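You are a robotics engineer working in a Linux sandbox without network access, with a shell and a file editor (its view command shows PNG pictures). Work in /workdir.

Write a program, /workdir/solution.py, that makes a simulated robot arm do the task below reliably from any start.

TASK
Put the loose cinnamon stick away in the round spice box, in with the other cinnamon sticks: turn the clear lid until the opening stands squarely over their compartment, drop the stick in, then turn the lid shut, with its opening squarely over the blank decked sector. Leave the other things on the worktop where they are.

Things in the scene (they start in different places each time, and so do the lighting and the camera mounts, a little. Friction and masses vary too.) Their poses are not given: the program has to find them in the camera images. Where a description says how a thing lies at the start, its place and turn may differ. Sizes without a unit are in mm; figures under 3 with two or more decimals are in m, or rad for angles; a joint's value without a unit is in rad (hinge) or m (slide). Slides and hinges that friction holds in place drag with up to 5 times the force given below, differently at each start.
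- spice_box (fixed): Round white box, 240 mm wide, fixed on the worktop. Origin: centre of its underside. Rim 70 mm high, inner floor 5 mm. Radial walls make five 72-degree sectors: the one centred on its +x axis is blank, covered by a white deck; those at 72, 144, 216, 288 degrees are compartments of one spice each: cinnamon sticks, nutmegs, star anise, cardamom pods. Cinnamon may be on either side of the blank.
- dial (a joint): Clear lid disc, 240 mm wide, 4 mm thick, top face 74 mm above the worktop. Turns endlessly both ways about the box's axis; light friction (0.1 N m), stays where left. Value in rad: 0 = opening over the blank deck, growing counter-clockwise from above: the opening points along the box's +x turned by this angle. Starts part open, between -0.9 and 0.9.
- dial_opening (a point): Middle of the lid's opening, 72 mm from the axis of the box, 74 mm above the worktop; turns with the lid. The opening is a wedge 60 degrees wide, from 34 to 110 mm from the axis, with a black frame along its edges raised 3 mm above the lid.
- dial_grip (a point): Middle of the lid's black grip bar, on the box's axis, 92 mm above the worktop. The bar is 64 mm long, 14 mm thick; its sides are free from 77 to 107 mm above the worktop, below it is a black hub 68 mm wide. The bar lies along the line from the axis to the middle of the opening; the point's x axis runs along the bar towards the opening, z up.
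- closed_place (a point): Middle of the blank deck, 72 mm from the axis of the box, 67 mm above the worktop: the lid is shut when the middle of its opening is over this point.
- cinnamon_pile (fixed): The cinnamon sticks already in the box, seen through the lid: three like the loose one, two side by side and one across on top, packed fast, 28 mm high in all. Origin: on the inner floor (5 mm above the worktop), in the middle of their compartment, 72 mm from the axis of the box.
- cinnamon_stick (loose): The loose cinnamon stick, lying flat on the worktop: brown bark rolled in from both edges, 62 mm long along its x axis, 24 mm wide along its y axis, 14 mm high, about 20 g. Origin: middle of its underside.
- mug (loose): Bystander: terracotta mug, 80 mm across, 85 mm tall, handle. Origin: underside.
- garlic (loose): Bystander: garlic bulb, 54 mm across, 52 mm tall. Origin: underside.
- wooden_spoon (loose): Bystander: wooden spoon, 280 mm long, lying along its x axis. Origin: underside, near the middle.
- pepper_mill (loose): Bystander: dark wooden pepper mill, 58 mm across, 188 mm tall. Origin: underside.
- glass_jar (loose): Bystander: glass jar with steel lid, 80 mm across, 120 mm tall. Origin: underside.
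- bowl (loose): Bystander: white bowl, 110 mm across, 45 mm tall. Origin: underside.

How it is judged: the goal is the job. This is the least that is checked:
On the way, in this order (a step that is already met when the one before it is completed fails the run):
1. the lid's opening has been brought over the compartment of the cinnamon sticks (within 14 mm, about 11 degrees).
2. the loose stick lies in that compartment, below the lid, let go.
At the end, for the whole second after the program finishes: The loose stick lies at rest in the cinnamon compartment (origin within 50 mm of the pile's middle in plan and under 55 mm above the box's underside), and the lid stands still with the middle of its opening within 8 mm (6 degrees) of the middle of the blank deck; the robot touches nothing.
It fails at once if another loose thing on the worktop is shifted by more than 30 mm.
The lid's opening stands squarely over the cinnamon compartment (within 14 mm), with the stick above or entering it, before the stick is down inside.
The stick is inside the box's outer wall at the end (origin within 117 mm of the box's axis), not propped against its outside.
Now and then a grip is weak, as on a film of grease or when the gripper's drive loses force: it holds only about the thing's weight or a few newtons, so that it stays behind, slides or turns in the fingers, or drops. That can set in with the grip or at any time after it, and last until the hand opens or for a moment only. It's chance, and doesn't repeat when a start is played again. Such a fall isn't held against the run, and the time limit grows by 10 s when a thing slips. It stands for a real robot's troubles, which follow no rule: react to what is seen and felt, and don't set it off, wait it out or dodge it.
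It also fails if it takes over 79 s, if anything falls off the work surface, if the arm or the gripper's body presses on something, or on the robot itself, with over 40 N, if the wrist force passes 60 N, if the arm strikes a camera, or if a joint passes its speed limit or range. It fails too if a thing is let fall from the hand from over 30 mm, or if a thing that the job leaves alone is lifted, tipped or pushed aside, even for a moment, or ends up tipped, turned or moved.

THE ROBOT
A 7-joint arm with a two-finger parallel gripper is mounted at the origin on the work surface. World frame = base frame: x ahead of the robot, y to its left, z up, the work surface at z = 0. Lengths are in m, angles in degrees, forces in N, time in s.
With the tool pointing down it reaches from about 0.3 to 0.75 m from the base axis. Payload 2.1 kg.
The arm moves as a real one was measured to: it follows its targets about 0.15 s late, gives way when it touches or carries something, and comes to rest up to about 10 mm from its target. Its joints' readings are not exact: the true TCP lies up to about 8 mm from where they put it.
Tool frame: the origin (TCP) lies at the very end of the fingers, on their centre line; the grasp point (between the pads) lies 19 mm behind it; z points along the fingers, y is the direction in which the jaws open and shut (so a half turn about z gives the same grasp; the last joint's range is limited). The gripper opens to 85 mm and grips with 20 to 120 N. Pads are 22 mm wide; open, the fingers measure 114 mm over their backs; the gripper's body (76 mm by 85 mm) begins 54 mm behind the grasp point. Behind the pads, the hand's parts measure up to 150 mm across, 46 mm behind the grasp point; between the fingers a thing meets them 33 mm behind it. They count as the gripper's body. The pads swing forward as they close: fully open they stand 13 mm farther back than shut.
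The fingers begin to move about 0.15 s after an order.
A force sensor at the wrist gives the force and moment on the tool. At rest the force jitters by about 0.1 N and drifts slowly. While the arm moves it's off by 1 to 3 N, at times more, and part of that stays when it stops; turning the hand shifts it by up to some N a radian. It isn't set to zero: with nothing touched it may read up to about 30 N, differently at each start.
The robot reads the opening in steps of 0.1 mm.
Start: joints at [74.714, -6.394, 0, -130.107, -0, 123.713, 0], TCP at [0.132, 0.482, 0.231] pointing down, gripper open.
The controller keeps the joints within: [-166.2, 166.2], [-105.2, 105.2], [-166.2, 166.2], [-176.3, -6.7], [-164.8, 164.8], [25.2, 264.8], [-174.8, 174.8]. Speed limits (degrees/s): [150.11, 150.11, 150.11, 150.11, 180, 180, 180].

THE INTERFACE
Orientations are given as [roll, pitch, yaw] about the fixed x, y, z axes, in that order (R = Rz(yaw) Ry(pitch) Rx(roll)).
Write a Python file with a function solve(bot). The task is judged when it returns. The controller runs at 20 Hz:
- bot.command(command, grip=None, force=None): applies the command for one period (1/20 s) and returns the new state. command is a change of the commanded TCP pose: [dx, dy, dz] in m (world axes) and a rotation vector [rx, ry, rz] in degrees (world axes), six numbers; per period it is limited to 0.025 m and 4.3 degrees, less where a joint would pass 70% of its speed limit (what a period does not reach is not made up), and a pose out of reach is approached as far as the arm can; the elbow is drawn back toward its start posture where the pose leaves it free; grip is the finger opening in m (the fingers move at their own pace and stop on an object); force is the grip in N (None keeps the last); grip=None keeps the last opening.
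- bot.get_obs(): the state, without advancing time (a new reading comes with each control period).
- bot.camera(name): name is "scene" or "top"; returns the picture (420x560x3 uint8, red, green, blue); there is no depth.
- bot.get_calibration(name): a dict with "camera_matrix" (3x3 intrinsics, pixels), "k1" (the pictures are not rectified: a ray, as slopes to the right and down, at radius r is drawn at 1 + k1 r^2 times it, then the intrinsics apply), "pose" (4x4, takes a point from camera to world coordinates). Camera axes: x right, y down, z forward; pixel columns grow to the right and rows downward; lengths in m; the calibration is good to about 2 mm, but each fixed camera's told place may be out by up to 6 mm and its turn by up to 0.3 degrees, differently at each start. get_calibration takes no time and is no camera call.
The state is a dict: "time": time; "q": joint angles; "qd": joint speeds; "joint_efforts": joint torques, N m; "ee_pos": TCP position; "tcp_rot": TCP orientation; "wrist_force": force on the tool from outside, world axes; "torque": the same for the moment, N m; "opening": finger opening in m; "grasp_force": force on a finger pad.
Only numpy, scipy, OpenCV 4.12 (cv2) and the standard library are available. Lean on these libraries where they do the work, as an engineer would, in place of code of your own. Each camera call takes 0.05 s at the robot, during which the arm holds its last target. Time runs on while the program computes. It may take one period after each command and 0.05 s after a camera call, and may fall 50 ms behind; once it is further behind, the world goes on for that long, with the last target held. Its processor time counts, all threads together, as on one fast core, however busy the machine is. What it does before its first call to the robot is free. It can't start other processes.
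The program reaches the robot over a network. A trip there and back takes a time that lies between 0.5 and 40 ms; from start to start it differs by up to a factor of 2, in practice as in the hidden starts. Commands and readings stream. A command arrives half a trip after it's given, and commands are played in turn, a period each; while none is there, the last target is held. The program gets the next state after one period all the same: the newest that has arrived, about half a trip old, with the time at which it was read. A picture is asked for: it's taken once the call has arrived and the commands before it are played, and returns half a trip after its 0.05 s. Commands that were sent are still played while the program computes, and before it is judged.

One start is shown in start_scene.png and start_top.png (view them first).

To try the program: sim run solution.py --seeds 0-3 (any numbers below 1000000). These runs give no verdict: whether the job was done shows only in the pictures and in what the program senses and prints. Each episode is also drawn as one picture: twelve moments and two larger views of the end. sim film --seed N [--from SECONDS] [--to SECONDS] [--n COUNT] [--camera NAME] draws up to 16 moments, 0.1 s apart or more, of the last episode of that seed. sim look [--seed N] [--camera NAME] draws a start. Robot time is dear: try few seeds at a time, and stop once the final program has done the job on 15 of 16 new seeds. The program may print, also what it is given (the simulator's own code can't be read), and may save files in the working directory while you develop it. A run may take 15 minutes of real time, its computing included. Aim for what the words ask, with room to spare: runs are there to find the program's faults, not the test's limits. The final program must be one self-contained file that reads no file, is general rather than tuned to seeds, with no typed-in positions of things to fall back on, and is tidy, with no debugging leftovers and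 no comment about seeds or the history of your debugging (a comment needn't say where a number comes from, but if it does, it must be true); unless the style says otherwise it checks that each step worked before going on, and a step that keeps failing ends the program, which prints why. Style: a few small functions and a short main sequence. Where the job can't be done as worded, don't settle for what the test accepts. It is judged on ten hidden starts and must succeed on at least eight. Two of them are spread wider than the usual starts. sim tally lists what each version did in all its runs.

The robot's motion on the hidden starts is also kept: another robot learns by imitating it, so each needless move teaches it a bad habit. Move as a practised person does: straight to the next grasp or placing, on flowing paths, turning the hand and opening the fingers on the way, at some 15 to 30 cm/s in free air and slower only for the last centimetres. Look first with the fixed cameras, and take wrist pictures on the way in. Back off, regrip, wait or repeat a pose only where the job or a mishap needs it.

```bash
cd /workdir; ls -la; sim --help; nproc; python3 -V
```

View /workdir/start_scene.png

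View /workdir/start_top.png

```text
total 676
drwxr-xr-x  3 agent agent   4096 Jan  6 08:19 .
drwxr-xr-x 23 root  root    4096 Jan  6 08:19 ..
drwxr-xr-x  2 agent agent   4096 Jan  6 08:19 pics
-rw-r--r--  1 agent agent 346270 Jan  1  1970 start_scene.png
-rw-r--r--  1 agent agent 331300 Jan  1  1970 start_top.png
usage: sim [-h] {run,look,film,tally} ...

positional arguments:
  {run,look,film,tally}

options:
  -h, --help            show this help message and exit
4
Python 3.13.15
```

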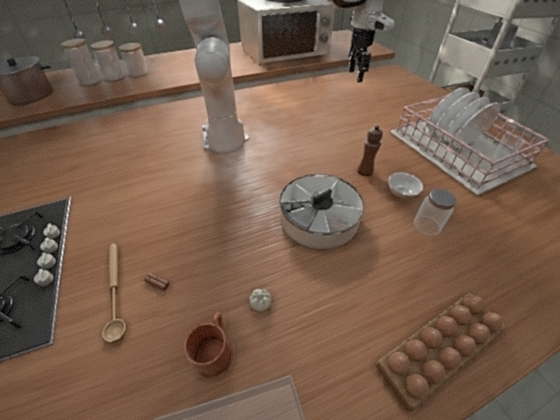

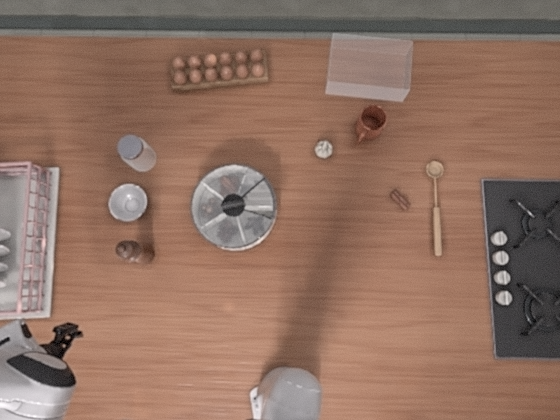

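```bash
cd /workdir; sim run -h; sim look -h; sim film -h; sim tally -h; ls pics; python3 -c "
import cv2
for n,(x,y) in dict(scene=(322,210),top=(234,206)).items():
    im=cv2.imread(f'start_{n}.png'); cv2.imwrite(f'/tmp/{n}.png',cv2.resize(im[y-55:y+55,x-55:x+55],None,fx=7,fy=7,interpolation=cv2.INTER_CUBIC))
import numpy as np
cv2.imwrite('/tmp/a.png',np.hstack([cv2.imread('/tmp/scene.png'),cv2.imread('/tmp/top.png')]))
"; pip list 2>/dev/null
```

View /tmp/a.png

```text
usage: sim run [-h] [--seeds SEEDS] [--film] program

positional arguments:
  program

options:
  -h, --help     show this help message and exit
  --seeds SEEDS
  --film
usage: sim look [-h] [--seed SEED] [--camera CAMERA]

options:
  -h, --help       show this help message and exit
  --seed SEED
  --camera CAMERA
usage: sim film [-h] [--seed SEED] [--from START] [--to STOP] [--n N]
                [--camera CAMERA]

options:
  -h, --help       show this help message and exit
  --seed SEED
  --from START
  --to STOP
  --n N
  --camera CAMERA
usage: sim tally [-h] [program]

positional arguments:
  program

options:
  -h, --help  show this help message and exit
```

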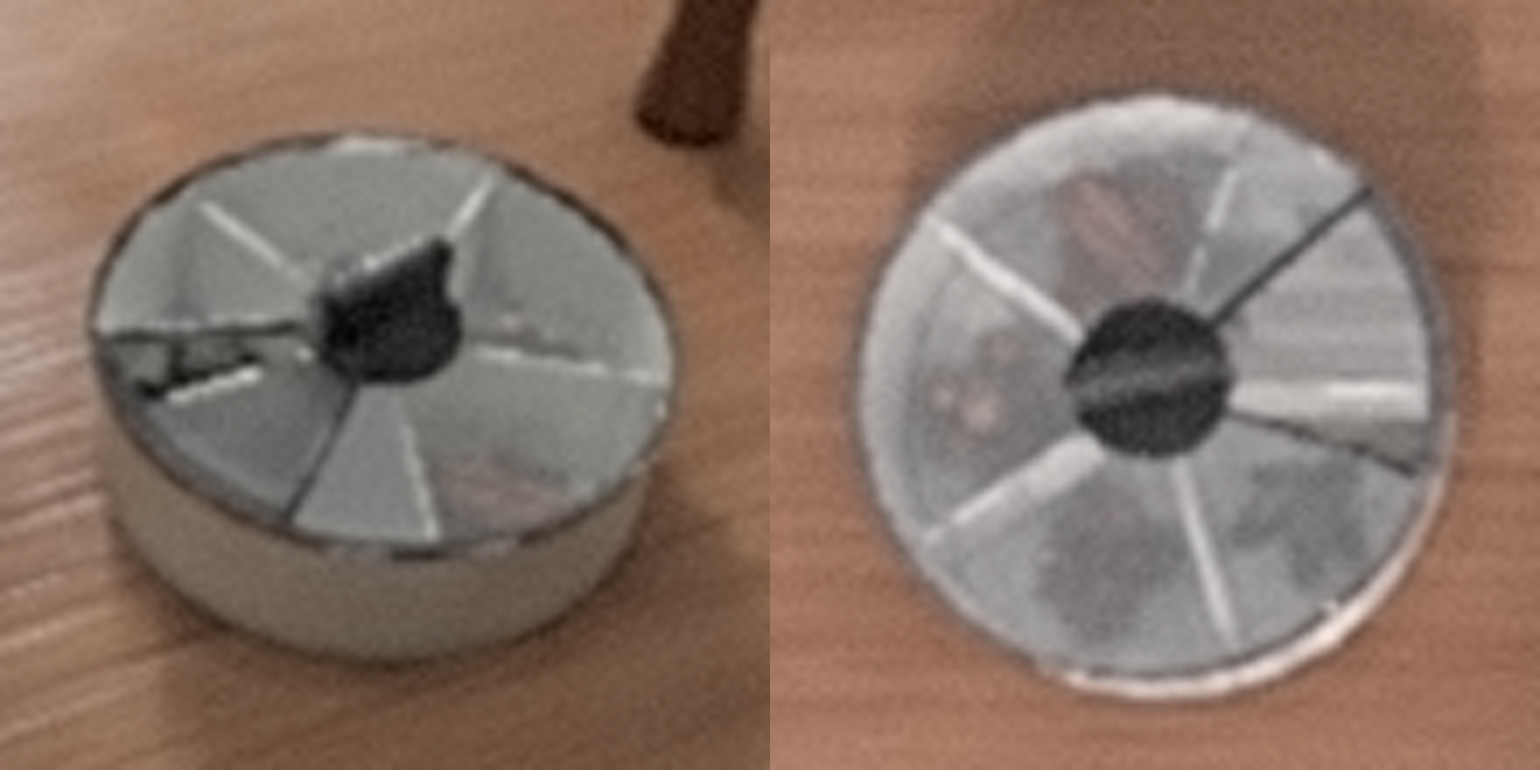

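```bash
cd /workdir; mkdir -p data; cat > cap.py <<'E'
import numpy as np, pickle, time
def solve(bot):
    d={n:bot.get_calibration(n) for n in('top','scene')}
    d['obs']=bot.get_obs()
    d['im']={n:[bot.camera(n) for _ in range(4)] for n in('top','scene')}
    print(d['obs'],d['top'],d['scene'],bot.get_obs()['time'])
    pickle.dump(d,open(f'data/c{time.time_ns()}.pkl','wb'))
E
time sim run cap.py --seeds 0-1; ls data pics; time sim look --seed 2 --camera top; ls pics
```

```text
seed 0: ran (1.94 s)
  peaks (forces smoothed over 0.04 s; joint_speed as a share of its limit): {'wrist_N': 0.05, 'joint_speed': 0.0}
  printed:
    {'time': 0.0, 'q': array([ 7.47122963e+01, -6.43877616e+00,  2.68443296e-03, -1.30163353e+02,
           -5.58512178e-06,  1.23702770e+02,  2.65631227e-03]), 'qd': array([-0.09433823, -0.03741614, -0.07641146, -0.00176526,  0.0467052 ,
            0.17054867,  0.00849824]), 'joint_efforts': array([-1.76576984e-02, -2.67309265e+01, -8.99647566e-02,  2.29324040e+01,
            6.60424697e-01,  2.42673667e+00, -1.20992478e-02]), 'ee_pos': array([0.13171072, 0.48194572, 0.23124424]), 'tcp_rot': array([1.79999693e+02, 2.18073476e-02, 7.47123105e+01]), 'wrist_force': array([  3.76388222,   7.31843508, -12.26375294]), 'torque': array([ 0.19009776, -0.23765317, -0.08551501]), 'grasp_force': 0.0, 'opening': 0.085386} {'camera_matrix': array([[420.46408384,   0.        , 278.23223913],
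           [  0.        , 420.46408384, 203.85965527],
           [  0.        ,   0.        ,   1.        ]]), 'k1': 0.0024730670537878026, 'pose': array([[ 1.08880881e-02, -9.82711565e-01,  1.84822696e-01,
             2.82426054e-01],
           [-9.99940434e-01, -1.08409070e-02,  1.26583422e-03,
             1.04158887e-02],
           [ 7.59695726e-04, -1.84825469e-01, -9.82771066e-01,
             1.21764002e+00],
           [ 0.00000000e+00,  0.00000000e+00,  0.00000000e+00,
             1.00000000e+00]])} {'camera_matrix': array([[282.23839207,   0.        , 279.76438439],
           [  0.        , 282.23839207, 208.66868157],
           [  0.        ,   0.        ,   1.        ]]), 'k1': -0.051401869708858586, 'pose': array([[ 0.36825885,  0.6658615 , -0.64885583,  1.00513375],
           [ 0.92970426, -0.25927251,  0.26158698, -0.20098323],
           [ 0.00595022, -0.69957575, -0.71453367,  0.6441437 ],
           [ 0.        ,  0.        ,  0.        ,  1.        ]])} 0.625
seed 1: ran (1.9 s)
  peaks (forces smoothed over 0.04 s; joint_speed as a share of its limit): {'wrist_N': 0.05, 'joint_speed': 0.0}
  printed:
    {'time': 0.0, 'q': array([ 7.47139961e+01, -6.43721835e+00,  3.13874466e-04, -1.30165045e+02,
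            4.74594854e-04,  1.23707266e+02, -7.03518100e-04]), 'qd': array([-0.08043932, -0.00211788,  0.10492686,  0.08046003,  0.05863612,
            0.09840246,  0.03572875]), 'joint_efforts': array([-1.52019186e-02, -2.67126531e+01, -8.11800988e-02,  2.29541564e+01,
            6.76702351e-01,  2.43375491e+00, -1.23853590e-02]), 'ee_pos': array([0.13171606, 0.48195119, 0.23122418]), 'tcp_rot': array([-1.79999640e+02,  2.05610185e-02,  7.47147481e+01]), 'wrist_force': array([ 1.11311328, -6.91680617, -3.16075375]), 'torque': array([-0.07832386,  0.01253814, -0.07247809]), 'grasp_force': 0.0, 'opening': 0.085386} {'camera_matrix': array([[420.46408384,   0.        , 278.23223913],
           [  0.        , 420.46408384, 203.85965527],
           [  0.        ,   0.        ,   1.        ]]), 'k1': 0.0024730670537878026, 'pose': array([[ 0.01410212, -0.9816067 ,  0.19039279,  0.28178561],
           [-0.99953504, -0.01898716, -0.02385781,  0.03109186],
           [ 0.02703401, -0.18996782, -0.98141805,  1.19952773],
           [ 0.        ,  0.        ,  0.        ,  1.        ]])} {'camera_matrix': array([[282.23839207,   0.        , 279.76438439],
           [  0.        , 282.23839207, 208.66868157],
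           [  0.        ,   0.        ,   1.        ]]), 'k1': -0.051401869708858586, 'pose': array([[ 0.37564284,  0.69177747, -0.61671419,  0.98928459],
           [ 0.92668179, -0.28926203,  0.23997572, -0.18023517],
           [-0.0123822 , -0.66164297, -0.74971679,  0.64458175],
           [ 0.        ,  0.        ,  0.        ,  1.        ]])} 0.5917
2 run
data:
c1799223640893532709.pkl
c1799223640935310003.pkl

pics:
picture: /workdir/pics/look_1.png
look_1.png

real	0m6.833s
user	0m0.034s
sys	0m0.000s

real	0m3.568s
user	0m0.036s
sys	0m0.005s
```

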